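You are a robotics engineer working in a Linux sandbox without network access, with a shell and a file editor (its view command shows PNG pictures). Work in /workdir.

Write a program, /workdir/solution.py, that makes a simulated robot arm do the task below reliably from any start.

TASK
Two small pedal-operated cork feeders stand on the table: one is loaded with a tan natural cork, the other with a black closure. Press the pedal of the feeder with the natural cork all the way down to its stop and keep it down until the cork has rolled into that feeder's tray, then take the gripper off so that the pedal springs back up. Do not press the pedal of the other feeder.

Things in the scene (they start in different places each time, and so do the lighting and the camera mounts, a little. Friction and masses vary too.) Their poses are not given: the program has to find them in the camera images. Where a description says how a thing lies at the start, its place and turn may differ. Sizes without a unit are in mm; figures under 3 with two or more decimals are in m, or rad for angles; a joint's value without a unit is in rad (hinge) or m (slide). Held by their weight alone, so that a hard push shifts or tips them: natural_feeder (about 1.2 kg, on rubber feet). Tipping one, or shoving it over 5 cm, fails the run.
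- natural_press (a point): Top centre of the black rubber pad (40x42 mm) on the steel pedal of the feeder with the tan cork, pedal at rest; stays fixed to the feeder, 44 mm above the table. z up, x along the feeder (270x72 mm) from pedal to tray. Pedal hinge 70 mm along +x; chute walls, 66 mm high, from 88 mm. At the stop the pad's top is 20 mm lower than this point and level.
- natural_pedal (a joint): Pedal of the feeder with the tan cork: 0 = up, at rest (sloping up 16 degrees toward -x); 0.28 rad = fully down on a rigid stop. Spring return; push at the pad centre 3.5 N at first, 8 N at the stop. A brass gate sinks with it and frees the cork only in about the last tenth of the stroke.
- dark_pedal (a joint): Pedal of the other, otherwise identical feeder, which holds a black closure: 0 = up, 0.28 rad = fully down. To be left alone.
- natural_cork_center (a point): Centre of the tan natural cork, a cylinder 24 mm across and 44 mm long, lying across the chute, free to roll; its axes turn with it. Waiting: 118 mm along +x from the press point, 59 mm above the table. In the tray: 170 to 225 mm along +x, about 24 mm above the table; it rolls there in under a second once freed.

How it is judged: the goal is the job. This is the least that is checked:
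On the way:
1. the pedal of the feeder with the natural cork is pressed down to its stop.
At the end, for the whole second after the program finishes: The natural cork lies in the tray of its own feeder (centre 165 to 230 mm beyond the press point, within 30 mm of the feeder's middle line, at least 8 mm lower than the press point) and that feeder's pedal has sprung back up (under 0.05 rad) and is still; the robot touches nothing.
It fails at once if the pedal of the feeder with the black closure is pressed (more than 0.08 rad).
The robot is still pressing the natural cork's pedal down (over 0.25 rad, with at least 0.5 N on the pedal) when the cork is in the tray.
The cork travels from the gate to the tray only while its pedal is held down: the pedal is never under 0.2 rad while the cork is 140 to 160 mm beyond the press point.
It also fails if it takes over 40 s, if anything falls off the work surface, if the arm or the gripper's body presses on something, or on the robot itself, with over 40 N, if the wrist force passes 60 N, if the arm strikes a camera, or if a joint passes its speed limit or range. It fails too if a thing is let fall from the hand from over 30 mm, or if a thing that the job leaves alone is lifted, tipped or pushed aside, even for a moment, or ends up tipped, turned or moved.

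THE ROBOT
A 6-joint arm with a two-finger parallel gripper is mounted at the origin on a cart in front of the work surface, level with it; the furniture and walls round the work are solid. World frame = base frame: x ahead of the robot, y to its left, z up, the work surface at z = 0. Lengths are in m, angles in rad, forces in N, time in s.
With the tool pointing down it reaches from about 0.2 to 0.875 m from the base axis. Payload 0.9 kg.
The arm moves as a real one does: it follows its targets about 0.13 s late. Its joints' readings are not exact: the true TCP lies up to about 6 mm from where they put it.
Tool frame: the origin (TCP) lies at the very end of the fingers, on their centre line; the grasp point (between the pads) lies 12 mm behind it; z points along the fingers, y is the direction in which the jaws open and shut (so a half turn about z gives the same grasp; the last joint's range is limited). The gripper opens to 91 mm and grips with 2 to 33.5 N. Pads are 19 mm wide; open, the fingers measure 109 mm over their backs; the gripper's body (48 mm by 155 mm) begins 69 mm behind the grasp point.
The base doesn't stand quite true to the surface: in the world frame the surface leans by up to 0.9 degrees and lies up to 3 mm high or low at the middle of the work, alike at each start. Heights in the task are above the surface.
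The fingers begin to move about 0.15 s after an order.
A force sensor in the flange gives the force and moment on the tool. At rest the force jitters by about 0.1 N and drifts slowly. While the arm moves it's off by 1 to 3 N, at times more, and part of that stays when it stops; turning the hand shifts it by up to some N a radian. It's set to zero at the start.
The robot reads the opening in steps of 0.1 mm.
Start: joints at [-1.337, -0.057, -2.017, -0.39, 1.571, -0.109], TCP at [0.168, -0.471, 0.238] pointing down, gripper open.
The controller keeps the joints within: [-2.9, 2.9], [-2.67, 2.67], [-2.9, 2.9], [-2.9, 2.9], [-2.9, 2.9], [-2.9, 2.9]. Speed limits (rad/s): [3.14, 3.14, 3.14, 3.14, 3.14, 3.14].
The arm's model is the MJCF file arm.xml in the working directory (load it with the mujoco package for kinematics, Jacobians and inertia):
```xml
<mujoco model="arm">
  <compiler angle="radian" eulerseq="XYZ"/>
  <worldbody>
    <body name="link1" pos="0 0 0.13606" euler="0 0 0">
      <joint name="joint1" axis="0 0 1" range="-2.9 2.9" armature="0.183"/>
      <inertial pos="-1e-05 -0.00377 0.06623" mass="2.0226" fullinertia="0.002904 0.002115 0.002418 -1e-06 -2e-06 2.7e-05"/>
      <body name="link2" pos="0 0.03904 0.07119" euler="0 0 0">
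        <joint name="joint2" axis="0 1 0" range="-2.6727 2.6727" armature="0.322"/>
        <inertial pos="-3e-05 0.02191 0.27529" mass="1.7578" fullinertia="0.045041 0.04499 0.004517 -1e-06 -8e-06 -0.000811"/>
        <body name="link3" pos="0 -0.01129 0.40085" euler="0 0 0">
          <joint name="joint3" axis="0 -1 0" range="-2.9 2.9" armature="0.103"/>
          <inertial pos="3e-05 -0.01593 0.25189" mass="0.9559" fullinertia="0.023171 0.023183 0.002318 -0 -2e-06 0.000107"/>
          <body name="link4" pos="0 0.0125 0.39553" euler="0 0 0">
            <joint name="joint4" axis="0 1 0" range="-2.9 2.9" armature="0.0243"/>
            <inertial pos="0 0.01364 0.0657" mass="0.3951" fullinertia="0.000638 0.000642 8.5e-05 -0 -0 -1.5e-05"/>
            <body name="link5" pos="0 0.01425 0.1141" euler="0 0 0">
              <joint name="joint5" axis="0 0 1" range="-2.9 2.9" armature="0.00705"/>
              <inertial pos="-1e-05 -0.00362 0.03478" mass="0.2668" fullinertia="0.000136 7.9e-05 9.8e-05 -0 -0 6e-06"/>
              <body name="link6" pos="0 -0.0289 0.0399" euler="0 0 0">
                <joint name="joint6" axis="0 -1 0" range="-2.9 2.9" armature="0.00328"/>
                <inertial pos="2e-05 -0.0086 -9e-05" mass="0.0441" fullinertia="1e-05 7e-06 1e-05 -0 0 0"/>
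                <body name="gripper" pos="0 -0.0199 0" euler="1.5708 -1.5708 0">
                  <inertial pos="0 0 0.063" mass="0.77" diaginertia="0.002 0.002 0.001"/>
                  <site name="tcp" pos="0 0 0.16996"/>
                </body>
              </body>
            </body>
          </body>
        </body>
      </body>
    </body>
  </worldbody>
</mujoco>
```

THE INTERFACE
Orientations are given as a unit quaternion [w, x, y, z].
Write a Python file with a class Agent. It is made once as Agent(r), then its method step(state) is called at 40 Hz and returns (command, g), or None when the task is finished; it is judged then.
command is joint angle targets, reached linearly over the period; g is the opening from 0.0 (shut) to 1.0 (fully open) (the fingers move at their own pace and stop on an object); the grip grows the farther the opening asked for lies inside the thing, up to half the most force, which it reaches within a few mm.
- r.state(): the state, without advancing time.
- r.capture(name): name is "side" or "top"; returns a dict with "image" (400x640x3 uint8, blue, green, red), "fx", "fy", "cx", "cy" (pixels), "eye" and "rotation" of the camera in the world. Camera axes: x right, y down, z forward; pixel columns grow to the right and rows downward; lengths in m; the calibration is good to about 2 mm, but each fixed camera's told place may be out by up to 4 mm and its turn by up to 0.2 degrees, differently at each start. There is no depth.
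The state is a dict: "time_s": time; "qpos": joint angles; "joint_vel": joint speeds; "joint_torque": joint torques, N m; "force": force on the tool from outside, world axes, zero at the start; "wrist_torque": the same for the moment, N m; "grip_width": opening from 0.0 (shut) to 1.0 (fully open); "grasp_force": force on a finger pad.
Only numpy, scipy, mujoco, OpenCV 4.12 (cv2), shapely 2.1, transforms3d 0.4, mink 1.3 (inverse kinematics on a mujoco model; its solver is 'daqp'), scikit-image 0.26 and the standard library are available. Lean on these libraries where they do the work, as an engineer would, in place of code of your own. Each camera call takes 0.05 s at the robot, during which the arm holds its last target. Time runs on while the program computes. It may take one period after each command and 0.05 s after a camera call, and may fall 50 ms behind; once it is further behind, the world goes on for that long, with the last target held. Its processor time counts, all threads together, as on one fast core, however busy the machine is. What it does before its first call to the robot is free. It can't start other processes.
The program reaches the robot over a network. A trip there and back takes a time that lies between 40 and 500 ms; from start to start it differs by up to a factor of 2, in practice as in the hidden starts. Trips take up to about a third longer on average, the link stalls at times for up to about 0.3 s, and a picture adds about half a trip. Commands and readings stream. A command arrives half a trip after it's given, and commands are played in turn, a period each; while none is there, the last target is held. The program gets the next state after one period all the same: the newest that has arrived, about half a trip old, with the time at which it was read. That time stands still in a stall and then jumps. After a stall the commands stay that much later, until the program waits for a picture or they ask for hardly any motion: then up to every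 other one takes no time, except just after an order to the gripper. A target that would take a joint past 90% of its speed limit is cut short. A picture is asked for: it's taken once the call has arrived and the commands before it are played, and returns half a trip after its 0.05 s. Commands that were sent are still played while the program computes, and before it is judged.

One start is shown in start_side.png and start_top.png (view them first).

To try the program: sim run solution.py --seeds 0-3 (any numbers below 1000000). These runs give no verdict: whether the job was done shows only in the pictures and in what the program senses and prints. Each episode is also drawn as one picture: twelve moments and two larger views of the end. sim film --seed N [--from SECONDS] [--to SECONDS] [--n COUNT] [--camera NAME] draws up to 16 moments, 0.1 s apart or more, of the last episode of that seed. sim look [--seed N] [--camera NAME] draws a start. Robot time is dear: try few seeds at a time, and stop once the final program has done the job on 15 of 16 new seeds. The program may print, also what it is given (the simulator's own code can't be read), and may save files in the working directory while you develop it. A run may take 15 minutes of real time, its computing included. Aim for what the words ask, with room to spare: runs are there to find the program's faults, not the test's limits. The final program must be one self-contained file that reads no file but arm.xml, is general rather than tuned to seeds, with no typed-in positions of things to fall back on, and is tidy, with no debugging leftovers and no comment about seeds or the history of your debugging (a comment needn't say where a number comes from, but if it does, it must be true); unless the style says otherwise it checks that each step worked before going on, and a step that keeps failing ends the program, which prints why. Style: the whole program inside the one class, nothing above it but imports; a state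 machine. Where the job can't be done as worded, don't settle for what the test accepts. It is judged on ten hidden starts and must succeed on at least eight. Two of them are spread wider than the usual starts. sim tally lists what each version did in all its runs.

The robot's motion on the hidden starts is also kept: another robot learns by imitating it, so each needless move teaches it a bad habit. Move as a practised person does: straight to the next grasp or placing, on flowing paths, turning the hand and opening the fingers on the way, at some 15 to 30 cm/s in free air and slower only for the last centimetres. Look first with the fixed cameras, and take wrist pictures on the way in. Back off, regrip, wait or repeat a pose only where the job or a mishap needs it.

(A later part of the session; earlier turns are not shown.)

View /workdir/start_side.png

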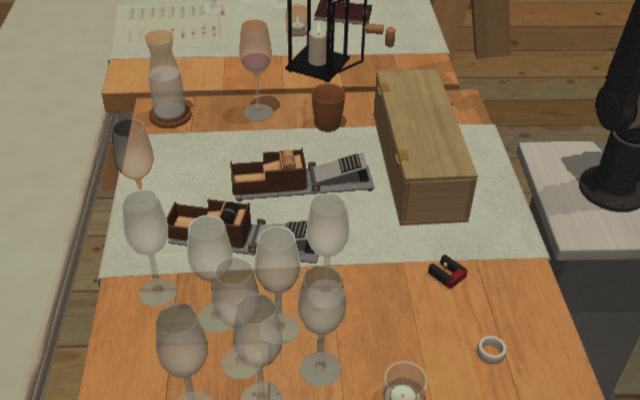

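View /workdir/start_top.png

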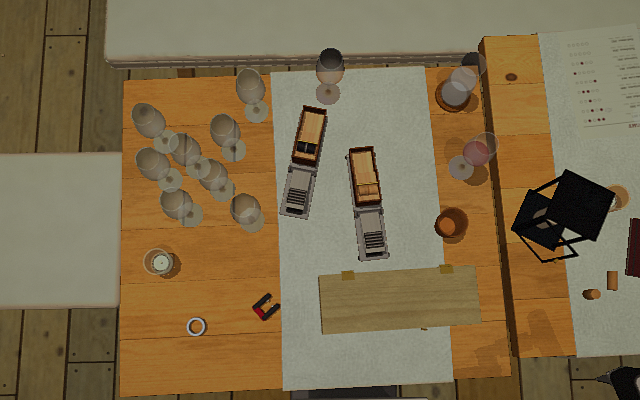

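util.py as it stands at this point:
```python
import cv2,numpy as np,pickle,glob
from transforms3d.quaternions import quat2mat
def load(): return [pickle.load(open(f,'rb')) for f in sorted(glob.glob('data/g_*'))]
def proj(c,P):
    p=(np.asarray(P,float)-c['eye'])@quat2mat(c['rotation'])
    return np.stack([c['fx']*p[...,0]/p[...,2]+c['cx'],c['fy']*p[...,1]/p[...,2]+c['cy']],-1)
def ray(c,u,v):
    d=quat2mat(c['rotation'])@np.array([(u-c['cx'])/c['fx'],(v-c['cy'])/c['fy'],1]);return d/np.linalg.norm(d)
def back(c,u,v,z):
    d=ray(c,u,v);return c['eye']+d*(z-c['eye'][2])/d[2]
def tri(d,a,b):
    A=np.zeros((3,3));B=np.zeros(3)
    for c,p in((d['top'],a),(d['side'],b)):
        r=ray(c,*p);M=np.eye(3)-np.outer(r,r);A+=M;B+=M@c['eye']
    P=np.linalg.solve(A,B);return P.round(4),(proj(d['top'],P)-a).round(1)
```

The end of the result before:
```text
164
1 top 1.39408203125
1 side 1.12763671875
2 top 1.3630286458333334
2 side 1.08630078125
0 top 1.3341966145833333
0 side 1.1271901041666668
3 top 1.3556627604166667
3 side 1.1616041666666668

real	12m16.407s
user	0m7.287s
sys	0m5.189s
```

```bash
cd /workdir; cat > calib.py <<'E'
# offline only: estimate the camera pose of 'look' pictures by registering the table plane to a calibrated picture
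from util import *
from transforms3d.quaternions import mat2quat
import os,sys
ref=load()[0]
def prep(im):
    g=np.log(cv2.cvtColor(im,cv2.COLOR_BGR2GRAY).astype(np.float32)+10)
    b=np.log(im[...,2].astype(np.float32)+10)-np.log(im[...,0].astype(np.float32)+10)
    return cv2.GaussianBlur(b,(0,0),1)
out={}
for s in range(int(sys.argv[1])):
    d={}
    for n in ('top','side'):
        c=ref[n]; im=cv2.imread(f'data/{n}_{s}.png')
        mask=np.zeros((400,640),np.uint8)
        poly=lambda P,v:cv2.fillPoly(mask,[proj(c,P).round().astype(np.int32)],v)
        poly([(.13,-.33,0),(.96,-.33,0),(.96,.6,0),(.13,.6,0)],255)
        poly([(.42,-.3,0),(.87,-.3,0),(.87,.33,0),(.42,.33,0)],0)
        a,b=prep(c['image']),prep(im)
        H=np.eye(3,dtype=np.float32)
        for sg,mode in((8,cv2.MOTION_AFFINE),(3,cv2.MOTION_AFFINE),(.8,cv2.MOTION_HOMOGRAPHY)):
            A,B=[cv2.GaussianBlur(x,(0,0),sg) for x in (a,b)]
            W=H[:2].copy() if mode==cv2.MOTION_AFFINE else H.copy()
            cc,W=cv2.findTransformECC(A,B,W,mode,(3,60,1e-5),cv2.dilate(mask,np.ones((25,25))) if sg>1 else mask,1)
            H[:len(W)]=W
        P=np.array([(x,y,0) for x in np.linspace(.2,.9,6) for y in np.linspace(-.3,.4,6)])
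        uv=cv2.perspectiveTransform(proj(c,P)[None],H.astype(float))[0]
        from scipy.optimize import least_squares
        from scipy.spatial.transform import Rotation as Ro
        def mk(p): return dict(c,image=im,eye=c['eye']+p[:3],rotation=mat2quat(Ro.from_rotvec(p[3:]).as_matrix()@quat2mat(c['rotation'])))
        r=least_squares(lambda p:np.r_[(proj(mk(p),P)-uv).ravel(),p[:3]*50],np.zeros(6))
        d[n]=mk(r.x); print(s,n,round(cc,3),d[n]['eye'].round(3),np.abs(r.fun).max().round(2),end=' | ')
    print(); out[s]=d
pickle.dump(out,open('data/all.pkl','wb'))
E
python calib.py 80
```

```text
0 top 0.968 [0.325 0.136 1.357] 0.89 | 0 side 0.944 [0.6   1.096 0.949] 1.1 | 
1 top 1.0 [0.342 0.126 1.359] 0.03 | 1 side 1.0 [0.617 1.105 0.971] 0.01 | 
2 top 0.97 [0.316 0.125 1.38 ] 1.33 | 2 side 0.936 [0.622 1.094 0.971] 0.65 | 
3 top 0.961 [0.336 0.12  1.377] 0.86 | 3 side 0.94 [0.601 1.087 0.964] 0.99 | 
4 top 0.948 [0.345 0.128 1.357] 0.32 | 4 side 0.899 [0.607 1.111 0.969] 0.8 | 
5 top 0.949 [0.314 0.134 1.386] 1.47 | 5 side 0.925 [0.634 1.094 0.953] 0.9 | 
6 top 0.952 [0.318 0.117 1.38 ] 1.23 | 6 side 0.915 [0.609 1.085 0.969] 1.0 | 
7 top 0.974 [0.344 0.139 1.354] 0.62 | 7 side 0.941 [0.605 1.078 0.931] 2.04 | 
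8 top 0.945 [0.314 0.139 1.372] 1.44 | 8 side 0.88 [0.639 1.108 0.96 ] 1.09 | 
9 top 0.964 [0.295 0.127 1.378] 2.41 | 9 side 0.923 [0.616 1.076 0.959] 1.44 | 
10 top 0.963 [0.321 0.13  1.386] 1.35 | 10 side 0.933 [0.613 1.117 0.944] 1.36 | 
11 top 0.955 [0.319 0.135 1.355] 1.18 | 11 side 0.944 [0.606 1.098 0.94 ] 1.72 | 
12 top 0.955 [0.318 0.124 1.386] 1.35 | 12 side 0.919 [0.625 1.082 0.967] 1.14 | 
13 top 0.959 [0.337 0.118 1.36 ] 0.42 | 13 side 0.923 [0.625 1.083 0.949] 1.13 | 
14 top 0.954 [0.311 0.125 1.353] 1.58 | 14 side 0.906 [0.633 1.116 0.955] 0.83 | 
15 top 0.943 [0.311 0.119 1.352] 1.59 | 15 side 0.901 [0.639 1.074 0.969] 1.53 | 
16 top 0.957 [0.306 0.127 1.381] 1.83 | 16 side 0.92 [0.63 1.09 0.97] 0.85 | 
17 top 0.975 [0.328 0.129 1.35 ] 0.73 | 17 side 0.959 [0.612 1.076 0.969] 1.44 | 
18 top 0.973 [0.306 0.127 1.386] 1.85 | 18 side 0.959 [0.61  1.096 0.976] 0.46 | 
19 top 0.952 [0.313 0.119 1.384] 1.48 | 19 side 0.943 [0.611 1.108 0.954] 1.35 | 
20 top 0.953 [0.344 0.134 1.375] 0.76 | 20 side 0.898 [0.616 1.083 0.982] 1.1 | 
21 top 0.957 [0.336 0.119 1.385] 1.27 | 21 side 0.894 [0.622 1.113 0.941] 1.51 | 
22 top 0.964 [0.34  0.122 1.386] 1.32 | 22 side 0.943 [0.608 1.079 0.953] 1.31 | 
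23 top 0.965 [0.318 0.135 1.382] 1.23 | 23 side 0.94 [0.612 1.1   0.956] 0.76 | 
24 top 0.962 [0.341 0.122 1.364] 0.3 | 24 side 0.897 [0.638 1.096 0.979] 1.06 | 
25 top 0.959 [0.316 0.134 1.379] 1.35 | 25 side 0.926 [0.615 1.077 0.977] 1.36 | 
26 top 0.954 [0.322 0.113 1.377] 1.06 | 26 side 0.929 [0.617 1.077 0.959] 1.38 | 
27 top 0.962 [0.32  0.124 1.39 ] 1.55 | 27 side 0.905 [0.627 1.087 0.948] 1.16 | 
28 top 0.961 [0.311 0.126 1.358] 1.61 | 28 side 0.928 [0.613 1.107 0.961] 0.93 | 
29 top 0.943 [0.331 0.122 1.372] 0.64 | 29 side 0.895 [0.623 1.105 0.954] 0.93 | 
30 top 0.955 [0.299 0.133 1.38 ] 2.18 | 30 side 0.915 [0.598 1.071 0.952] 1.7 | 
31 top 0.965 [0.304 0.138 1.377] 1.94 | 31 side 0.939 [0.601 1.094 0.933] 1.94 | 
32 top 0.948 [0.329 0.132 1.374] 0.73 | 32 side 0.902 [0.637 1.089 0.962] 1.0 | 
33 top 0.956 [0.341 0.11  1.376] 0.83 | 33 side 0.917 [0.628 1.075 0.972] 1.49 | 
34 top 0.955 [0.332 0.122 1.365] 0.57 | 34 side 0.914 [0.628 1.114 0.979] 0.58 | 
35 top 0.966 [0.322 0.126 1.365] 1.03 | 35 side 0.925 [0.619 1.093 0.967] 0.81 | 
36 top 0.969 [0.318 0.13  1.372] 1.26 | 36 side 0.943 [0.629 1.092 0.935] 1.8 | 
37 top 0.958 [0.339 0.137 1.377] 0.87 | 37 side 0.933 [0.626 1.093 0.944] 1.39 | 
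38 top 0.962 [0.326 0.113 1.356] 0.84 | 38 side 0.926 [0.608 1.08  0.936] 1.78 | 
39 top 0.953 [0.322 0.118 1.376] 1.03 | 39 side 0.916 [0.616 1.096 0.977] 0.84 | 
40 top 0.969 [0.316 0.121 1.356] 1.35 | 40 side 0.946 [0.602 1.087 0.966] 0.9 | 
41 top 0.952 [0.312 0.128 1.366] 1.55 | 41 side 0.926 [0.623 1.102 0.941] 1.49 | 
42 top 0.95 [0.305 0.117 1.367] 1.92 | 42 side 0.945 [0.61  1.114 0.951] 1.02 | 
43 top 0.951 [0.338 0.136 1.376] 0.82 | 43 side 0.928 [0.612 1.084 0.947] 1.2 | 
44 top 0.97 [0.333 0.124 1.372] 0.64 | 44 side 0.925 [0.595 1.089 0.963] 1.15 | 
45 top 0.96 [0.324 0.125 1.371] 0.96 | 45 side 0.937 [0.632 1.093 0.967] 0.75 | 
46 top 0.954 [0.293 0.138 1.354] 2.51 | 46 side 0.915 [0.6   1.103 0.949] 1.36 | 
47 top 0.964 [0.326 0.114 1.352] 0.84 | 47 side 0.921 [0.64  1.104 0.948] 1.16 | 
48 top 0.963 [0.323 0.133 1.384] 1.24 | 48 side 0.919 [0.612 1.097 0.957] 0.86 | 
49 top 0.96 [0.304 0.138 1.368] 1.96 | 49 side 0.902 [0.627 1.088 0.955] 0.84 | 
50 top 0.952 [0.346 0.131 1.381] 1.08 | 50 side 0.919 [0.646 1.101 0.956] 1.45 | 
51 top 0.952 [0.323 0.135 1.363] 1.02 | 51 side 0.92 [0.62  1.08  0.944] 1.38 | 
52 top 0.963 [0.321 0.133 1.375] 1.12 | 52 side 0.906 [0.619 1.113 0.973] 0.45 | 
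53 top 0.949 [0.331 0.12  1.375] 0.78 | 53 side 0.906 [0.623 1.105 0.968] 0.92 | 
54 top 0.951 [0.314 0.137 1.385] 1.46 | 54 side 0.917 [0.61  1.072 0.956] 1.63 | 
55 top 0.958 [0.301 0.14  1.359] 2.11 | 55 side 0.934 [0.631 1.109 0.96 ] 0.7 | 
56 top 0.963 [0.332 0.131 1.383] 1.18 | 56 side 0.917 [0.628 1.117 0.963] 0.62 | 
57 top 0.962 [0.309 0.128 1.369] 1.69 | 57 side 0.945 [0.611 1.082 0.952] 1.15 | 
58 top 0.973 [0.333 0.121 1.377] 0.86 | 58 side 0.948 [0.624 1.093 0.956] 0.75 | 
59 top 0.945 [0.326 0.137 1.38 ] 1.03 | 59 side 0.927 [0.624 1.082 0.963] 1.55 | 
60 top 0.962 [0.339 0.114 1.36 ] 0.61 | 60 side 0.936 [0.637 1.091 0.979] 1.0 | 
61 top 0.954 [0.323 0.134 1.363] 1.01 | 61 side 0.914 [0.635 1.073 0.949] 1.57 | 
62 top 0.948 [0.335 0.118 1.368] 0.42 | 62 side 0.918 [0.629 1.083 0.938] 1.67 | 
63 top 0.948 [0.324 0.133 1.383] 1.18 | 63 side 0.916 [0.624 1.095 0.968] 0.73 | 
64 top 0.948 [0.346 0.118 1.372] 0.6 | 64 side 0.914 [0.611 1.089 0.946] 1.25 | 
65 top 0.958 [0.338 0.132 1.376] 0.81 | 65 side 0.92 [0.607 1.075 0.975] 1.48 | 
66 top 0.954 [0.338 0.122 1.388] 1.43 | 66 side 0.912 [0.633 1.089 0.962] 0.81 | 
67 top 0.951 [0.351 0.114 1.391] 1.57 | 67 side 0.902 [0.626 1.097 0.953] 0.91 | 
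68 top 0.978 [0.335 0.115 1.383] 1.19 | 68 side 0.952 [0.627 1.1   0.966] 1.26 | 
69 top 0.961 [0.347 0.107 1.383] 1.18 | 69 side 0.938 [0.641 1.101 0.967] 1.19 | 
70 top 0.962 [0.306 0.135 1.371] 1.86 | 70 side 0.915 [0.609 1.102 0.959] 1.35 | 
71 top 0.956 [0.3   0.12  1.375] 2.13 | 71 side 0.945 [0.615 1.095 0.981] 0.5 | 
72 top 0.958 [0.33  0.13  1.375] 0.78 | 72 side 0.932 [0.616 1.11  0.974] 0.82 | 
73 top 0.957 [0.308 0.133 1.375] 1.73 | 73 side 0.93 [0.604 1.084 0.951] 1.05 | 
74 top 0.962 [0.3   0.127 1.351] 2.15 | 74 side 0.935 [0.639 1.103 0.951] 1.08 | 
75 top 0.959 [0.307 0.139 1.387] 1.79 | 75 side 0.924 [0.602 1.08  0.941] 1.49 | 
76 top 0.956 [0.349 0.132 1.366] 0.35 | 76 side 0.909 [0.627 1.086 0.983] 0.94 | 
77 top 0.969 [0.324 0.123 1.389] 1.48 | 77 side 0.93 [0.609 1.097 0.955] 0.8 | 
78 top 0.955 [0.353 0.129 1.367] 0.51 | 78 side 0.905 [0.632 1.111 0.939] 1.63 | 
79 top 0.966 [0.316 0.113 1.357] 1.37 | 79 side 0.944 [0.615 1.105 0.975] 0.74 |
```

```bash
cd /workdir; cat > meas.py <<'E'
from util import *
d=load()[0]
p0=np.array([.5702,-.0299,.0036]);yaw=.068
R=np.array([[np.cos(yaw),-np.sin(yaw),0],[np.sin(yaw),np.cos(yaw),0],[0,0,1]])
def T(n,a,b):
    P,e=tri(d,(335+a[0]/9-.5,95+a[1]/9-.5),(200+(b[0]-630)/8-.5,135+b[1]/8-.5));print(n,((P-p0)@R*1000).round(0),e)
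T('end wall top L',(153,102),(682,366))
T('end wall top R',(374,82),(684,198))
T('back wall top L',(203,592),(1262,250))
T('back wall top R',(443,570),(1243,90))
T('step R',(408,288),(932,128))
T('pad near L',(288,1015),(1712,228))
T('pad near R',(450,998),(1688,120))
T('pad far L',(270,874),(1556,274))
T('pad far R',(432,860),(1535,163))
T('pedal tip R',(467,1035),(1730,114))
T('pedal tip L',(279,1050),(1752,232))
T('pedal root L',(240,703),(1355,348))
T('base near L',(228,1134),(1815,378))
T('base near R',(497,1112),(1778,208))
T('base far L',(122,165),(720,478))
T('stop near L',(287,1092),(1772,335))
T('gate R',(410,410),(1067,115))
T('floor end',(175,160),(715,365))
E
python meas.py
```

```text
end wall top L [228.  31.  45.] [ 0.1 -0.7]
end wall top R [227. -27.  49.] [ 0.1 -0.5]
back wall top L [90. 33. 66.] [ 0.1 -0.7]
back wall top R [ 90. -29.  66.] [ 0.1 -0.5]
step R [166. -28.  63.] [ 0.1 -0.5]
pad near L [-19.  21.  50.] [ 0.1 -0.7]
pad near R [-18. -21.  50.] [ 0.1 -0.6]
pad far L [20. 21. 40.] [ 0.1 -0.6]
pad far R [ 20. -22.  40.] [ 0.1 -0.7]
pedal tip R [-29. -24.  48.] [ 0.1 -0.4]
pedal tip L [-28.  24.  50.] [ 0.1 -0.6]
pedal root L [69. 22. 23.] [ 0.1 -0.6]
base near L [-43.  35.  11.] [ 0.2 -1. ]
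base near R [-43. -36.   7.] [ 0.1 -0.7]
base far L [222.  38.  14.] [ 0.1 -0.9]
stop near L [-34.  19.  12.] [ 0.1 -0.7]
gate R [133. -25.  66.] [ 0.1 -0.6]
floor end [218.  25.  38.] [ 0.3 -2.2]
```

```bash
cd /workdir; cat > vis.py <<'E'
import cv2, mujoco, numpy as np, time
from scipy.optimize import least_squares
from transforms3d.quaternions import quat2mat
class V:
    STEEL, PAD, RUBBER, WALL, FLOOR, BRASS, BASE = (105,110,118),(42,45,48),(14,15,16),(10,18,38),(62,120,165),(30,120,160),(78,82,86)
    CORK=(52,100,150)
    # centre (x,y,z), size, pitch, colour
    PARTS = {
      'base': ((92,0,7),(268,72,6),0,BASE),
      'stop': ((-26,0,13),(16,40,8),0,RUBBER),
      'pedal': ((20,0,34),(100,48,3),.28,STEEL),
      'pad': ((0,0,42.5),(40,42,3),.28,PAD),
      'back': ((90,0,38),(4,60,56),0,WALL),
      'chuteL': ((127,28,38),(78,4,56),0,WALL),
      'chuteR': ((127,-28,38),(78,4,56),0,WALL),
      'trayL': ((198,28,26),(64,4,32),0,WALL),
      'trayR': ((198,-28,26),(64,4,32),0,WALL),
      'end': ((228,0,28),(4,60,36),0,WALL),
      'ramp': ((128,0,43),(76,52,3),.2,FLOOR),
      'tray': ((196,0,11),(60,52,3),0,FLOOR),
    }
    def __init__(s):
        g=''.join(f'<geom type="box" pos="{c[0]} {c[1]} {c[2]}" size="{z[0]/2} {z[1]/2} {z[2]/2}" euler="0 {p} 0"/>' for c,z,p,_ in s.PARTS.values())
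        g+='<geom type="cylinder" fromto="118 -22 59 118 22 59" size="12"/>'
        s.m=mujoco.MjModel.from_xml_string(f'<mujoco><compiler angle="radian"/><worldbody>{g}</worldbody></mujoco>')
        s.d=mujoco.MjData(s.m);mujoco.mj_forward(s.m,s.d)
        s.col=np.array([p[3] for p in s.PARTS.values()]+[s.CORK],float)
    def cast(s,eye,through):
        v=(through-eye).reshape(-1,3);v=v/np.linalg.norm(v,axis=1,keepdims=True)
        n=len(v);gid=np.zeros(n,np.int32);dist=np.zeros(n)
        mujoco.mj_multiRay(s.m,s.d,eye*1000,v.ravel(),None,1,-1,gid,dist,None,n,1e6)
        return gid,eye+v*dist[:,None]/1000
E
python - <<'E'
import mujoco;print(mujoco.__version__, mujoco.mj_multiRay.__doc__)
from vis import *
from util import *
v=V();ds=load()
rows=[]
for k,p0,yaw in((0,np.array([.5702,-.0299,.0036]),.068),):
  d=ds[k]
  R=np.array([[np.cos(yaw),-np.sin(yaw),0],[np.sin(yaw),np.cos(yaw),0],[0,0,1]])
  for n,(x0,x1,y0,y1) in(('top',(335,405,95,230)),('side',(200,355,135,205))):
    c=d[n];S=6
    u,w=np.meshgrid(x0+(np.arange((x1-x0)*S)+.5)/S-.5,y0+(np.arange((y1-y0)*S)+.5)/S-.5)
    dirs=np.stack([(u-c['cx'])/c['fx'],(w-c['cy'])/c['fy'],u*0+1],-1)@quat2mat(c['rotation']).T@R
    eye=(c['eye']-p0)@R
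    g,P=v.cast(eye,eye+dirs);g=g.reshape(u.shape)
    im=cv2.resize(c['image'][y0:y1,x0:x1],None,fx=S,fy=S,interpolation=cv2.INTER_CUBIC)
    for i,nm in enumerate(list(v.PARTS)+['cork']): 
      if (g==i).any():print(n,nm,np.median(im[g==i],0))
    syn=np.where(g[...,None]>=0,v.col[g],150).astype(np.uint8)
    e=(g!=np.roll(g,1,0))|(g!=np.roll(g,1,1));im[e]=(255,255,0)
    if n=='top': im=np.rot90(im);syn=np.rot90(syn)
    rows.append(np.vstack([im,syn]))
cv2.imwrite('z.png',np.hstack(rows))
E
```

View /workdir/z.png

```text
3.10.0 mj_multiRay(m: mujoco._structs.MjModel, d: mujoco._structs.MjData, pnt: typing.Annotated[numpy.typing.NDArray[numpy.float64], "[3, 1]"], vec: typing.Annotated[numpy.typing.NDArray[numpy.float64], "[m, 1]"], geomgroup: typing.Annotated[numpy.typing.NDArray[numpy.uint8], "[6, 1]"] | None, flg_static: bool, bodyexclude: typing.SupportsInt | typing.SupportsIndex, geomid: typing.Annotated[numpy.typing.NDArray[numpy.int32], "[m, 1]", "flags.writeable"], dist: typing.Annotated[numpy.typing.NDArray[numpy.float64], "[m, 1]", "flags.writeable"], normal: typing.Annotated[numpy.typing.NDArray[numpy.float64], "[m, 1]", "flags.writeable"] | None, nray: typing.SupportsInt | typing.SupportsIndex, cutoff: typing.SupportsFloat | typing.SupportsIndex) -> None

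Intersect multiple rays emanating from a single point, compute normals if given. Similar semantics to mj_ray, but vec, normal and dist are arrays. Geoms further than cutoff are ignored.

top base [55. 61. 65.]
top stop [ 9. 11. 13.]
top pedal [ 96. 112. 120.]
top pad [39. 46. 51.]
top back [ 6. 12. 24.]
top chuteL [11. 22. 44.]
top chuteR [29. 51. 81.]
top trayL [10. 25. 52.]
top trayR [14. 30. 58.]
top end [ 6. 12. 25.]
top ramp [ 59. 114. 155.]
top tray [ 61. 117. 158.]
top cork [ 44.  89. 134.]
side base [62. 65. 68.]
side stop [23. 23. 24.]
side pedal [116. 127. 135.]
side pad [59. 63. 67.]
side back [52. 56. 74.]
side chuteL [22. 29. 43.]
side chuteR [29. 39. 56.]
side trayL [23. 30. 43.]
side trayR [23. 30. 44.]
side end [32. 45. 66.]
side ramp [ 81. 123. 163.]
side tray [ 79. 119. 159.]
side cork [ 67. 101. 146.]
```

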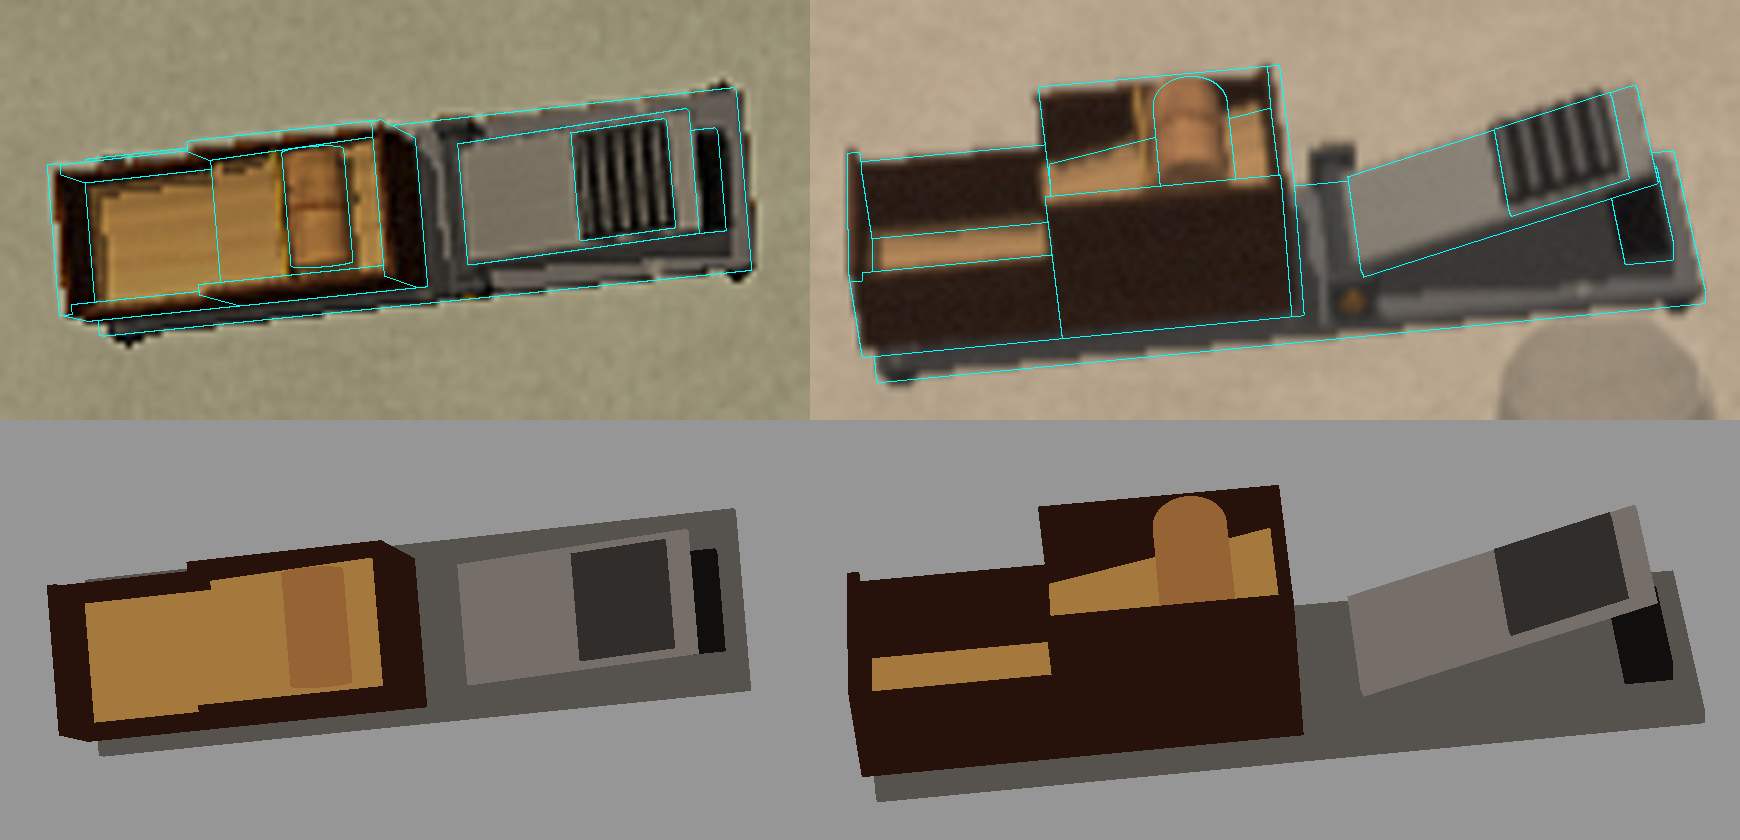

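```bash
cd /workdir; cat > vis.py <<'E'
import cv2, mujoco, numpy as np, time
from scipy.optimize import least_squares
from scipy.ndimage import map_coordinates
from skimage.feature import peak_local_max
from transforms3d.quaternions import quat2mat
from transforms3d.euler import euler2mat
class V:
    STEEL, PAD, RUBBER, WALL, FLOOR, BASE = (96,106,114),(36,42,46),(10,11,13),(8,16,34),(60,115,156),(62,68,72)
    CORK=(44,89,134)
    PARTS = {
      'base': ((92,0,7),(268,72,6),0,BASE),
      'stop': ((-26,0,13),(16,40,8),0,RUBBER),
      'pedal': ((20,0,35),(100,48,3),.28,STEEL),
      'pad': ((0,0,42.5),(40,42,3),.28,PAD),
      'back': ((90,0,38),(4,60,56),0,WALL),
      'chuteL': ((127,28,38),(78,4,56),0,WALL),
      'chuteR': ((127,-28,38),(78,4,56),0,WALL),
      'trayL': ((198,28,26),(64,4,32),0,WALL),
      'trayR': ((198,-28,26),(64,4,32),0,WALL),
      'end': ((228,0,28),(4,60,36),0,WALL),
      'ramp': ((128,0,43),(76,52,3),.2,FLOOR),
      'tray': ((195,0,11),(58,52,3),0,FLOOR),
    }
    AREA=np.array([[.15,-.5],[1.0,.6]])
    def __init__(s):
        g=''.join(f'<geom type="box" pos="{c[0]} {c[1]} {c[2]}" size="{z[0]/2} {z[1]/2} {z[2]/2}" euler="0 {p} 0"/>' for c,z,p,_ in s.PARTS.values())
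        g+='<geom type="cylinder" fromto="118 -22 59 118 22 59" size="12"/>'
        s.m=mujoco.MjModel.from_xml_string(f'<mujoco><compiler angle="radian"/><worldbody>{g}</worldbody></mujoco>')
        s.d=mujoco.MjData(s.m);mujoco.mj_forward(s.m,s.d)
        s.col=s.tone(np.array([p[3] for p in s.PARTS.values()]+[s.CORK],float))
        s.cork=len(s.PARTS)
    @staticmethod
    def tone(c): return np.log(np.asarray(c,np.float32)+20)
    def cast(s,eye,through):
        v=(through-eye).reshape(-1,3);v=v/np.linalg.norm(v,axis=1,keepdims=True)
        n=len(v);gid=np.zeros(n,np.int32);dist=np.zeros(n)
        mujoco.mj_multiRay(s.m,s.d,eye*1000,v.ravel(),None,1,-1,gid,dist,None,n,1e6)
        return gid,eye+v*dist[:,None]/1000
    @staticmethod
    def project(c,P):
        p=(P-c['eye'])@quat2mat(c['rotation'])
        return p[...,:2]/p[...,2:]*(c['fx'],c['fy'])+(c['cx'],c['cy'])
    @staticmethod
    def place(pose,P): return P@euler2mat(0,0,pose[2]).T+(pose[0],pose[1],0)
    def plan(s,c,img,pose,z,cell,shape):
        """rows along the pose's y, columns along its x"""
        q=np.float32([[0,0],[100,0],[100,100],[0,100]])
        uv=s.project(c,s.place(pose,np.c_[q*cell,np.full(4,z)]))
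        H=cv2.getPerspectiveTransform(q,np.float32(uv))
        return cv2.warpPerspective(img,H,shape,flags=cv2.INTER_LINEAR|cv2.WARP_INVERSE_MAP,borderMode=cv2.BORDER_REPLICATE)
    def candidates(s,c,img):
        cell=.005;z=.04
        x,y=np.meshgrid(np.arange(-.04,.2301,cell),np.arange(-.03,.0301,cell))
        gid,_=s.cast(np.array([.09,0,1.4]),np.stack([x,y,0*x+z],-1))
        T=s.col[gid].reshape(*x.shape,3);T[gid.reshape(x.shape)==s.cork]=T.mean((0,1))
        T=cv2.GaussianBlur(T,(0,0),.7)
        img=cv2.GaussianBlur(img,(0,0),1.5)
        mid=s.AREA.mean(0);n=int(np.ptp(s.AREA,axis=0).max()/cell)
        out=[]
        for yaw in np.radians(np.arange(-180,180,6)):
            corner=s.place((*mid,yaw),np.array([-1,-1,0])*n*cell/2)
            pose=(*corner[:2],yaw)
            M=cv2.matchTemplate(s.plan(c,img,pose,z,cell,(n,n)),T,cv2.TM_CCOEFF_NORMED)
            for _ in range(2):
                _,v,_,(i,j)=cv2.minMaxLoc(M);cv2.circle(M,(i,j),10,-1,-1)
                out.append((v,np.r_[s.place(pose,np.array([i*cell-x[0,0],j*cell-y[0,0],0]))[:2],yaw]))
        out.sort(key=lambda t:-t[0]);keep=[]
        ctr=lambda p:s.place(p,np.array([.09,0,0]))
        for v,p in out:
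            if all(np.linalg.norm(ctr(p)-ctr(q))>.06 for _,q in keep): keep.append((v,p))
        return keep[:4]
    def seen(s,c,pose):
        x,y=np.meshgrid(np.arange(-.06,.245,.003),np.arange(-.045,.0451,.003))
        eye=(c['eye']-(pose[0],pose[1],0))@euler2mat(0,0,pose[2])
        gid,P=s.cast(eye,np.stack([x,y,0*x+.03],-1))
        return gid[gid>=0],P[gid>=0]
    def sample(s,c,img,P):
        uv=s.project(c,P)
        return np.stack([map_coordinates(img[...,k],uv.T[::-1],order=1,mode='nearest') for k in range(3)],-1)
    def refine(s,c,img,pose):
        gid,P=s.seen(c,pose);k=gid!=s.cork;want=s.col[gid[k]].astype(float);want-=want.mean(0);P=P[k]
        for sg in (1.5,.7):
            im=cv2.GaussianBlur(img,(0,0),sg).astype(float)
            def res(p):
                got=s.sample(c,im,s.place(p,P));got-=got.mean(0)
                return (got/got.std()-want/want.std()).ravel()
            r=least_squares(res,pose,loss='soft_l1',f_scale=.5,x_scale=(1,1,8),diff_step=None,max_nfev=10,xtol=1e-4)
            pose=r.x
        return 1-np.mean(r.fun**2)/2,pose
    def edges(s,c,img,z,cell):
        n=(np.ptp(s.AREA,axis=0)/cell).astype(int)
        p=cv2.GaussianBlur(s.plan(c,img,(*s.AREA[0],0),z,cell,tuple(n)),(0,0),.8)
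        gx,gy=cv2.Sobel(p,-1,1,0,scale=1/8),cv2.Sobel(p,-1,0,1,scale=1/8)
        a,b,e=(gx*gx-gy*gy).sum(2),(2*gx*gy).sum(2),(gx*gx+gy*gy).sum(2)+.015**2*3
        return a/e,b/e
    def outline(s,E,pts,ang,cell):
        h=int(np.abs(pts).max()/cell)+2;ij=np.round(pts/cell).astype(int)+h;sc=0
        for e,w in zip(E,(np.cos(2*ang),np.sin(2*ang))):
            K=np.zeros((2*h+1,2*h+1),np.float32);np.add.at(K,(ij[:,1],ij[:,0]),w/len(w))
            sc=sc+cv2.filter2D(e,-1,K)
        return sc
    def glass_map(s,views):
        cell=.003;a=np.linspace(0,2*np.pi,90,endpoint=False);out=[]
        for n,z,r in (('top',.004,.029),('top',.135,.033),('top',.202,.025),('side',.004,.029),('side',.202,.025)):
            c=views[n]
            out.append(s.outline(s.edges(c,s.tone(c['image']),z,cell),r*np.c_[np.cos(a),np.sin(a)],a,cell))
        return out
E
cat > t1.py <<'E'
from vis import *
import pickle
A=pickle.load(open('data/all.pkl','rb'));v=V();res={}
cv2.setNumThreads(1)
for s,d in A.items():
    c=d['top'];img=v.tone(c['image']);t=time.process_time()
    C=v.candidates(c,img);t1=time.process_time()
    F=[v.refine(c,img,p) for _,p in C[:3]];t2=time.process_time()
    o=[]
    for q,p in F[:2]:
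        gid,P=v.seen(c,p);S=v.sample(c,img,v.place(p,P));gain=np.median(S-v.col[gid],0)
        o.append((np.median(S[gid==v.cork],0)-gain-v.col[-1]).round(2))
    print(s,[round(x,2) for x,_ in C],[(round(float(q),2),p.round(3).tolist()) for q,p in F[:2]],round(F[2][0],2),*o,round(t1-t,2),round(t2-t1,2))
    res[s]=F
pickle.dump(res,open('data/F.pkl','wb'))
E
python t1.py
```

```text
0 [0.73, 0.59, 0.56, 0.52] [(0.81, [0.533, 0.146, -0.346]), (0.27, [0.116, -0.061, 1.472])] 0.44 [-0.1  -0.17 -0.17] [ 0.21  0.16 -0.09] 3.12 0.54
1 [0.72, 0.63, 0.51, 0.51] [(0.89, [0.569, -0.03, 0.079]), (0.85, [0.585, 0.184, 0.173])] 0.22 [-0.04 -0.06 -0.06] [-0.62 -1.15 -1.46] 2.96 0.58
2 [0.73, 0.58, 0.56, 0.55] [(0.82, [0.544, 0.214, -0.312]), (0.8, [0.564, 0.007, -0.387])] 0.31 [-0.04 -0.1  -0.07] [-0.63 -1.15 -1.41] 3.04 0.56
3 [0.72, 0.61, 0.52, 0.51] [(0.86, [0.553, -0.151, -0.092]), (0.8, [0.536, 0.136, 0.035])] 0.45 [-0.21 -0.25 -0.25] [-0.56 -0.96 -1.23] 2.89 0.51
4 [0.67, 0.56, 0.54, 0.53] [(0.82, [0.598, 0.076, -0.316]), (0.8, [0.53, -0.135, 0.044])] 0.4 [-0.15 -0.15 -0.16] [-0.66 -1.1  -1.33] 3.16 0.46
5 [0.74, 0.61, 0.55, 0.53] [(0.84, [0.554, -0.032, -0.215]), (0.82, [0.578, 0.098, -0.307])] 0.4 [-0.06 -0.04  0.01] [-0.63 -1.11 -1.34] 3.07 0.51
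6 [0.74, 0.6, 0.56, 0.53] [(0.82, [0.488, 0.186, -0.184]), (0.82, [0.593, -0.08, -0.201])] 0.44 [-0.11 -0.16 -0.24] [-0.31 -0.73 -1.01] 2.73 0.47
7 [0.72, 0.59, 0.57, 0.54] [(0.83, [0.529, 0.043, -0.246]), (0.32, [0.111, 0.075, -1.468])] 0.8 [-0.07 -0.12 -0.11] [ 0.18  0.1  -0.14] 2.91 0.63
8 [0.7, 0.56, 0.54, 0.52] [(0.76, [0.419, 0.257, 0.003]), (0.82, [0.593, -0.013, -0.246])] 0.4 [-0.12 -0.08 -0.04] [-0.69 -1.21 -1.4 ] 3.19 0.37
9 [0.7, 0.59, 0.56, 0.54] [(0.86, [0.514, -0.138, -0.003]), (0.82, [0.512, 0.148, 0.217])] 0.32 [-0.06 -0.04 -0.01] [-0.61 -1.14 -1.31] 2.56 0.32
10 [0.73, 0.61, 0.52, 0.52] [(0.85, [0.565, 0.036, -0.277]), (0.86, [0.628, -0.149, 0.015])] 0.29 [-0.   -0.04 -0.1 ] [-0.58 -1.05 -1.31] 2.62 0.3
11 [0.74, 0.59, 0.53, 0.52] [(0.83, [0.437, 0.241, -0.342]), (0.75, [0.497, 0.036, 0.025])] 0.36 [-0.06 -0.1  -0.1 ] [-0.62 -1.16 -1.44] 2.83 0.41
12 [0.64, 0.59, 0.55, 0.54] [(0.84, [0.583, -0.072, -0.266]), (0.84, [0.631, 0.147, -0.624])] 0.43 [-0.   -0.04 -0.02] [-0.75 -1.19 -1.45] 2.8 0.26
13 [0.72, 0.66, 0.51, 0.51] [(0.84, [0.558, -0.025, -0.228]), (0.81, [0.535, 0.164, -0.199])] 0.1 [-0.02 -0.19 -0.22] [-0.31 -0.75 -0.97] 2.24 0.26
14 [0.69, 0.58, 0.57, 0.54] [(0.82, [0.52, -0.095, 0.04]), (0.82, [0.574, 0.125, -0.024])] 0.45 [ 0.02  0.   -0.02] [-0.47 -0.98 -1.29] 2.15 0.2
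15 [0.72, 0.61, 0.53, 0.52] [(0.84, [0.565, 0.146, -0.328]), (0.84, [0.57, -0.151, 0.038])] 0.4 [-0.02 -0.18 -0.18] [-0.32 -0.81 -1.  ] 2.29 0.26
16 [0.71, 0.61, 0.57, 0.54] [(0.86, [0.552, -0.072, -0.192]), (0.78, [0.471, 0.168, 0.045])] 0.42 [-0.11 -0.12 -0.07] [-0.63 -1.09 -1.34] 2.5 0.32
17 [0.68, 0.57, 0.53, 0.52] [(0.83, [0.597, 0.017, -0.184]), (0.84, [0.559, -0.122, -0.041])] 0.44 [-0.02 -0.1  -0.15] [-0.35 -0.73 -0.99] 2.32 0.33
18 [0.69, 0.57, 0.57, 0.51] [(0.83, [0.527, -0.0, -0.316]), (0.85, [0.587, 0.203, -0.273])] 0.42 [-0.11 -0.17 -0.17] [-0.55 -1.05 -1.32] 2.15 0.31
19 [0.71, 0.64, 0.54, 0.54] [(0.83, [0.53, -0.042, -0.318]), (0.81, [0.438, 0.206, -0.327])] 0.3 [-0.07 -0.12 -0.14] [-0.32 -0.72 -0.98] 2.35 0.3
20 [0.58, 0.56, 0.56, 0.56] [(0.43, [0.348, -0.115, -1.564]), (0.33, [0.666, -0.108, -1.539])] 0.46 [ 0.2  -0.2  -0.44] [ 0.13 -0.14 -0.42] 2.83 0.43
21 [0.74, 0.62, 0.57, 0.53] [(0.81, [0.51, 0.25, -0.304]), (0.83, [0.582, -0.072, -0.077])] 0.48 [ 0.   -0.06 -0.11] [-0.3  -0.71 -0.99] 2.75 0.47
22 [0.69, 0.61, 0.56, 0.55] [(0.85, [0.554, -0.012, -0.057]), (0.82, [0.616, 0.194, 0.091])] 0.4 [-0.25 -0.22 -0.15] [-0.65 -1.18 -1.34] 2.56 0.48
23 [0.61, 0.57, 0.54, 0.52] [(0.7, [0.483, 0.264, -0.3]), (0.77, [0.524, -0.098, 0.099])] 0.29 [ 0.02  0.01 -0.03] [-0.57 -1.09 -1.41] 2.42 0.32
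24 [0.67, 0.58, 0.55, 0.54] [(0.84, [0.555, -0.141, -0.124]), (0.81, [0.615, 0.108, -0.533])] 0.41 [-0.14 -0.12 -0.03] [-0.72 -1.21 -1.31] 2.58 0.47
25 [0.6, 0.58, 0.56, 0.55] [(0.31, [0.118, -0.063, 1.493]), (0.7, [0.517, -0.004, -0.187])] 0.14 [ 0.24  0.17 -0.1 ] [-0.07 -0.18 -0.23] 2.74 0.47
26 [0.74, 0.64, 0.54, 0.53] [(0.85, [0.56, 0.201, -0.033]), (0.82, [0.524, -0.08, -0.013])] 0.39 [-0.02 -0.1  -0.13] [-0.29 -0.69 -0.95] 2.63 0.35
27 [0.72, 0.62, 0.53, 0.52] [(0.85, [0.549, -0.035, -0.199]), (0.79, [0.524, 0.16, 0.135])] 0.39 [-0.03 -0.04 -0.05] [-0.6  -1.08 -1.34] 2.51 0.4
28 [0.71, 0.59, 0.55, 0.53] [(0.82, [0.517, 0.259, -0.34]), (0.87, [0.605, -0.087, 0.167])] 0.41 [-0.12 -0.12 -0.1 ] [-0.59 -1.01 -1.28] 3.05 0.52
29 [0.77, 0.6, 0.58, 0.51] [(0.84, [0.387, 0.205, -0.229]), (0.41, [0.596, -0.115, -1.554])] 0.85 [-0.06 -0.09 -0.12] [-0.22 -0.21 -0.19] 3.3 0.5
30 [0.68, 0.54, 0.53, 0.51] [(0.69, [0.431, 0.232, -0.067]), (0.43, [0.671, -0.125, -1.983])] 0.28 [-0.04 -0.14 -0.18] [-0.16 -0.18 -0.19] 3.07 0.61
31 [0.66, 0.55, 0.54, 0.53] [(0.85, [0.55, -0.073, -0.133]), (0.8, [0.594, 0.078, -0.139])] 0.39 [-0.04 -0.1  -0.02] [-0.55 -1.06 -1.22] 3.04 0.51
32 [0.71, 0.56, 0.56, 0.55] [(0.86, [0.554, -0.085, -0.204]), (0.82, [0.585, 0.145, 0.303])] 0.41 [-0.08 -0.08 -0.03] [-0.65 -1.17 -1.45] 3.05 0.44
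33 [0.7, 0.55, 0.55, 0.54] [(0.83, [0.536, 0.009, -0.235]), (0.41, [0.346, -0.117, -1.56])] 0.81 [-0.08 -0.12 -0.13] [ 0.25 -0.17 -0.43] 3.01 0.42
34 [0.69, 0.65, 0.52, 0.51] [(0.75, [0.485, 0.251, -0.054]), (0.84, [0.569, 0.026, 0.137])] 0.39 [ 0.02 -0.14 -0.34] [-0.23 -0.6  -0.95] 3.18 0.29
35 [0.68, 0.64, 0.57, 0.52] [(0.8, [0.507, -0.042, 0.07]), (0.76, [0.444, 0.175, 0.111])] 0.31 [ 0.01 -0.08 -0.13] [-0.25 -0.58 -0.81] 3.18 0.5
36 [0.71, 0.6, 0.57, 0.55] [(0.82, [0.495, 0.177, -0.173]), (0.82, [0.543, -0.094, 0.077])] 0.44 [-0.08 -0.15 -0.19] [-0.34 -0.8  -1.07] 3.18 0.56
37 [0.68, 0.58, 0.54, 0.53] [(0.85, [0.59, -0.075, -0.034]), (0.79, [0.493, 0.144, -0.586])] 0.25 [-0.13 -0.13 -0.1 ] [-0.67 -1.16 -1.37] 3.14 0.59
38 [0.73, 0.63, 0.54, 0.54] [(0.84, [0.537, 0.215, -0.072]), (0.81, [0.564, -0.132, 0.175])] 0.34 [-0.08 -0.13 -0.13] [-0.39 -0.82 -1.09] 3.38 0.48
39 [0.71, 0.61, 0.53, 0.52] [(0.82, [0.549, 0.013, -0.216]), (0.78, [0.483, 0.185, -0.125])] 0.4 [-0.08 -0.12 -0.14] [-0.54 -1.04 -1.28] 3.12 0.49
40 [0.75, 0.63, 0.54, 0.53] [(0.84, [0.523, 0.017, -0.327]), (0.84, [0.611, 0.167, -0.457])] 0.38 [-0.08 -0.16 -0.17] [-0.39 -0.74 -1.01] 3.25 0.4
41 [0.69, 0.58, 0.51, 0.5] [(0.81, [0.556, 0.09, 0.022]), (0.83, [0.624, -0.069, -0.07])] 0.45 [-0.01 -0.13 -0.23] [-0.29 -0.67 -0.91] 2.8 0.37
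42 [0.69, 0.57, 0.54, 0.52] [(0.83, [0.512, 0.154, -0.04]), (0.79, [0.578, -0.003, -0.068])] 0.34 [-0.09 -0.19 -0.22] [-0.23 -0.64 -0.94] 3.49 0.61
43 [0.73, 0.62, 0.61, 0.54] [(0.83, [0.565, 0.033, 0.038]), (0.85, [0.538, -0.103, -0.283])] 0.45 [-0.09 -0.11 -0.08] [-0.53 -1.04 -1.21] 3.29 0.28
44 [0.74, 0.6, 0.56, 0.52] [(0.82, [0.507, -0.002, 0.087]), (0.81, [0.611, -0.124, 0.027])] 0.17 [-0.08 -0.08 -0.09] [-0.54 -1.01 -1.28] 2.31 0.3
45 [0.7, 0.56, 0.54, 0.54] [(0.78, [0.553, 0.044, 0.008]), (0.26, [0.11, 0.064, -1.402])] 0.39 [-0.07 -0.09 -0.1 ] [ 0.27  0.07 -0.07] 2.33 0.39
46 [0.72, 0.63, 0.53, 0.53] [(0.85, [0.513, 0.103, -0.063]), (0.85, [0.527, -0.091, -0.327])] 0.36 [-0.1  -0.08 -0.1 ] [-0.62 -1.1  -1.23] 2.24 0.27
47 [0.76, 0.64, 0.52, 0.52] [(0.87, [0.568, 0.195, -0.307]), (0.86, [0.523, -0.046, 0.1])] 0.39 [-0.05 -0.08 -0.04] [-0.67 -1.15 -1.37] 2.39 0.43
48 [0.67, 0.63, 0.57, 0.55] [(0.84, [0.513, 0.028, -0.035]), (0.85, [0.525, -0.179, 0.116])] 0.24 [-0.11 -0.12 -0.09] [-0.54 -1.06 -1.3 ] 2.28 0.23
49 [0.7, 0.63, 0.59, 0.53] [(0.85, [0.558, 0.11, -0.067]), (0.85, [0.589, -0.137, 0.018])] 0.34 [-0.05 -0.16 -0.23] [-0.38 -0.79 -1.02] 2.56 0.48
50 [0.71, 0.54, 0.53, 0.52] [(0.79, [0.525, 0.118, 0.078]), (0.16, [0.081, -0.06, 1.357])] 0.35 [-0.06 -0.1  -0.07] [ 0.21  0.   -0.12] 3.02 0.53
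51 [0.69, 0.59, 0.59, 0.54] [(0.86, [0.566, -0.117, -0.249]), (0.82, [0.596, 0.092, -0.116])] 0.42 [-0.01 -0.02 -0.01] [-0.54 -1.02 -1.26] 2.39 0.37
52 [0.64, 0.58, 0.55, 0.53] [(0.78, [0.554, -0.035, -0.35]), (0.23, [0.102, 0.073, -1.449])] 0.76 [ 0.05 -0.02 -0.07] [ 0.23 -0.   -0.19] 2.28 0.35
53 [0.69, 0.55, 0.53, 0.52] [(0.84, [0.504, -0.09, 0.073]), (0.38, [0.96, -0.062, -3.082])] 0.23 [-0.03 -0.    0.01] [ 0.24  0.13 -0.14] 2.37 0.42
54 [0.72, 0.65, 0.52, 0.52] [(0.82, [0.508, 0.035, -0.09]), (0.78, [0.472, 0.196, 0.001])] 0.27 [ 0.09 -0.07 -0.11] [-0.2  -0.62 -0.84] 2.38 0.28
55 [0.67, 0.6, 0.53, 0.52] [(0.89, [0.543, -0.081, -0.246]), (0.82, [0.51, 0.038, 0.029])] 0.31 [-0.01  0.02  0.04] [-0.59 -1.05 -1.3 ] 2.22 0.4
56 [0.72, 0.6, 0.56, 0.52] [(0.81, [0.498, 0.157, -0.021]), (0.79, [0.541, -0.059, -0.042])] 0.4 [-0.09 -0.1  -0.11] [-0.5  -0.97 -1.29] 2.42 0.27
57 [0.76, 0.63, 0.59, 0.55] [(0.83, [0.498, 0.235, -0.198]), (0.47, [0.573, -0.118, -1.585])] 0.82 [-0.04 -0.03 -0.07] [-0.26 -0.17 -0.14] 2.07 0.37
58 [0.65, 0.57, 0.56, 0.55] [(0.82, [0.522, -0.081, -0.255]), (0.78, [0.614, 0.14, -0.058])] 0.29 [-0.04 -0.16 -0.21] [-0.27 -0.6  -0.86] 2.36 0.36
59 [0.7, 0.54, 0.53, 0.52] [(0.83, [0.565, -0.03, -0.181]), (0.4, [0.348, -0.116, -1.571])] 0.79 [-0.03 -0.06 -0.08] [ 0.24 -0.17 -0.36] 2.49 0.39
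60 [0.69, 0.64, 0.6, 0.52] [(0.8, [0.558, 0.005, 0.088]), (0.77, [0.498, 0.145, 0.303])] 0.17 [-0.03 -0.17 -0.23] [-0.31 -0.67 -0.89] 2.79 0.47
61 [0.68, 0.63, 0.53, 0.53] [(0.86, [0.569, -0.049, -0.032]), (0.84, [0.598, 0.188, -0.21])] 0.34 [-0.15 -0.17 -0.14] [-0.62 -1.12 -1.32] 2.77 0.32
62 [0.68, 0.61, 0.54, 0.53] [(0.8, [0.517, 0.02, -0.225]), (0.74, [0.518, 0.222, 0.097])] 0.4 [-0.07 -0.1  -0.12] [-0.72 -1.17 -1.45] 2.3 0.29
63 [0.68, 0.66, 0.52, 0.52] [(0.82, [0.526, -0.037, -0.119]), (0.74, [0.453, 0.221, -0.105])] 0.34 [-0.05 -0.17 -0.23] [-0.33 -0.7  -0.94] 2.69 0.33
64 [0.72, 0.55, 0.54, 0.53] [(0.87, [0.553, -0.155, -0.206]), (0.81, [0.619, 0.164, 0.167])] 0.4 [-0.16 -0.19 -0.11] [-0.66 -1.14 -1.38] 2.36 0.4
65 [0.66, 0.56, 0.55, 0.55] [(0.8, [0.529, 0.036, -0.24]), (0.43, [0.968, -0.086, 2.847])] 0.47 [-0.09 -0.09 -0.11] [ 0.25  0.15 -0.12] 2.68 0.23
66 [0.72, 0.62, 0.55, 0.52] [(0.83, [0.528, -0.085, -0.074]), (0.8, [0.519, 0.15, -0.034])] 0.48 [ 0.03 -0.06 -0.13] [-0.53 -0.98 -1.2 ] 1.96 0.22
67 [0.74, 0.61, 0.59, 0.56] [(0.85, [0.52, -0.115, -0.222]), (0.81, [0.462, 0.191, -0.411])] 0.42 [-0.13 -0.15 -0.12] [-0.59 -1.11 -1.34] 2.16 0.3
68 [0.63, 0.51, 0.51, 0.5] [(0.79, [0.538, 0.259, -0.072]), (0.27, [0.757, -0.261, -2.124])] 0.43 [-0.02 -0.18 -0.27] [ 0.05 -0.07 -0.23] 2.3 0.23
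69 [0.75, 0.6, 0.57, 0.52] [(0.82, [0.562, 0.052, -0.014]), (0.81, [0.627, -0.121, 0.052])] 0.47 [-0.01 -0.08 -0.13] [-0.34 -0.74 -1.  ] 1.92 0.25
70 [0.67, 0.62, 0.56, 0.56] [(0.81, [0.581, 0.031, 0.078]), (0.82, [0.518, -0.082, -0.223])] 0.34 [-0.05 -0.14 -0.14] [-0.34 -0.69 -0.92] 1.98 0.18
71 [0.71, 0.65, 0.53, 0.52] [(0.81, [0.501, 0.213, -0.068]), (0.82, [0.517, 0.012, -0.179])] 0.38 [-0.03 -0.17 -0.29] [-0.03 -0.4  -0.74] 2.02 0.28
72 [0.7, 0.57, 0.55, 0.55] [(0.82, [0.573, -0.085, -0.292]), (0.79, [0.552, 0.038, -0.136])] 0.43 [ 0.03 -0.09 -0.13] [-0.2  -0.57 -0.83] 2.46 0.41
73 [0.7, 0.54, 0.53, 0.52] [(0.85, [0.55, -0.145, 0.095]), (0.81, [0.585, 0.025, -0.17])] 0.34 [-0.07 -0.11 -0.1 ] [-0.6  -1.08 -1.31] 2.23 0.24
74 [0.62, 0.56, 0.56, 0.54] [(0.83, [0.586, 0.008, -0.047]), (0.4, [0.349, -0.118, -1.655])] 0.76 [-0.01 -0.11 -0.12] [ 0.27 -0.12 -0.31] 2.39 0.38
75 [0.64, 0.61, 0.6, 0.52] [(0.79, [0.502, 0.087, -0.042]), (0.83, [0.551, -0.103, 0.36])] 0.42 [-0.17 -0.18 -0.17] [-0.62 -1.05 -1.27] 2.59 0.43
76 [0.72, 0.58, 0.54, 0.54] [(0.79, [0.491, 0.159, -0.026]), (0.79, [0.519, -0.049, 0.085])] 0.39 [-0.04 -0.14 -0.14] [-0.52 -1.02 -1.31] 2.48 0.24
77 [0.74, 0.58, 0.57, 0.53] [(0.81, [0.51, 0.032, -0.195]), (0.81, [0.595, 0.182, -0.244])] 0.43 [-0.12 -0.15 -0.12] [-0.68 -1.23 -1.49] 2.17 0.19
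78 [0.74, 0.55, 0.55, 0.54] [(0.84, [0.556, -0.075, 0.031]), (0.82, [0.63, 0.15, 0.167])] 0.4 [-0.09 -0.1  -0.05] [-0.73 -1.15 -1.32] 1.96 0.22
79 [0.7, 0.58, 0.56, 0.53] [(0.84, [0.587, -0.075, -0.332]), (0.75, [0.511, 0.169, -0.062])] 0.45 [ 0.02 -0.08 -0.11] [-0.11 -0.4  -0.69] 2.84 0.47
```

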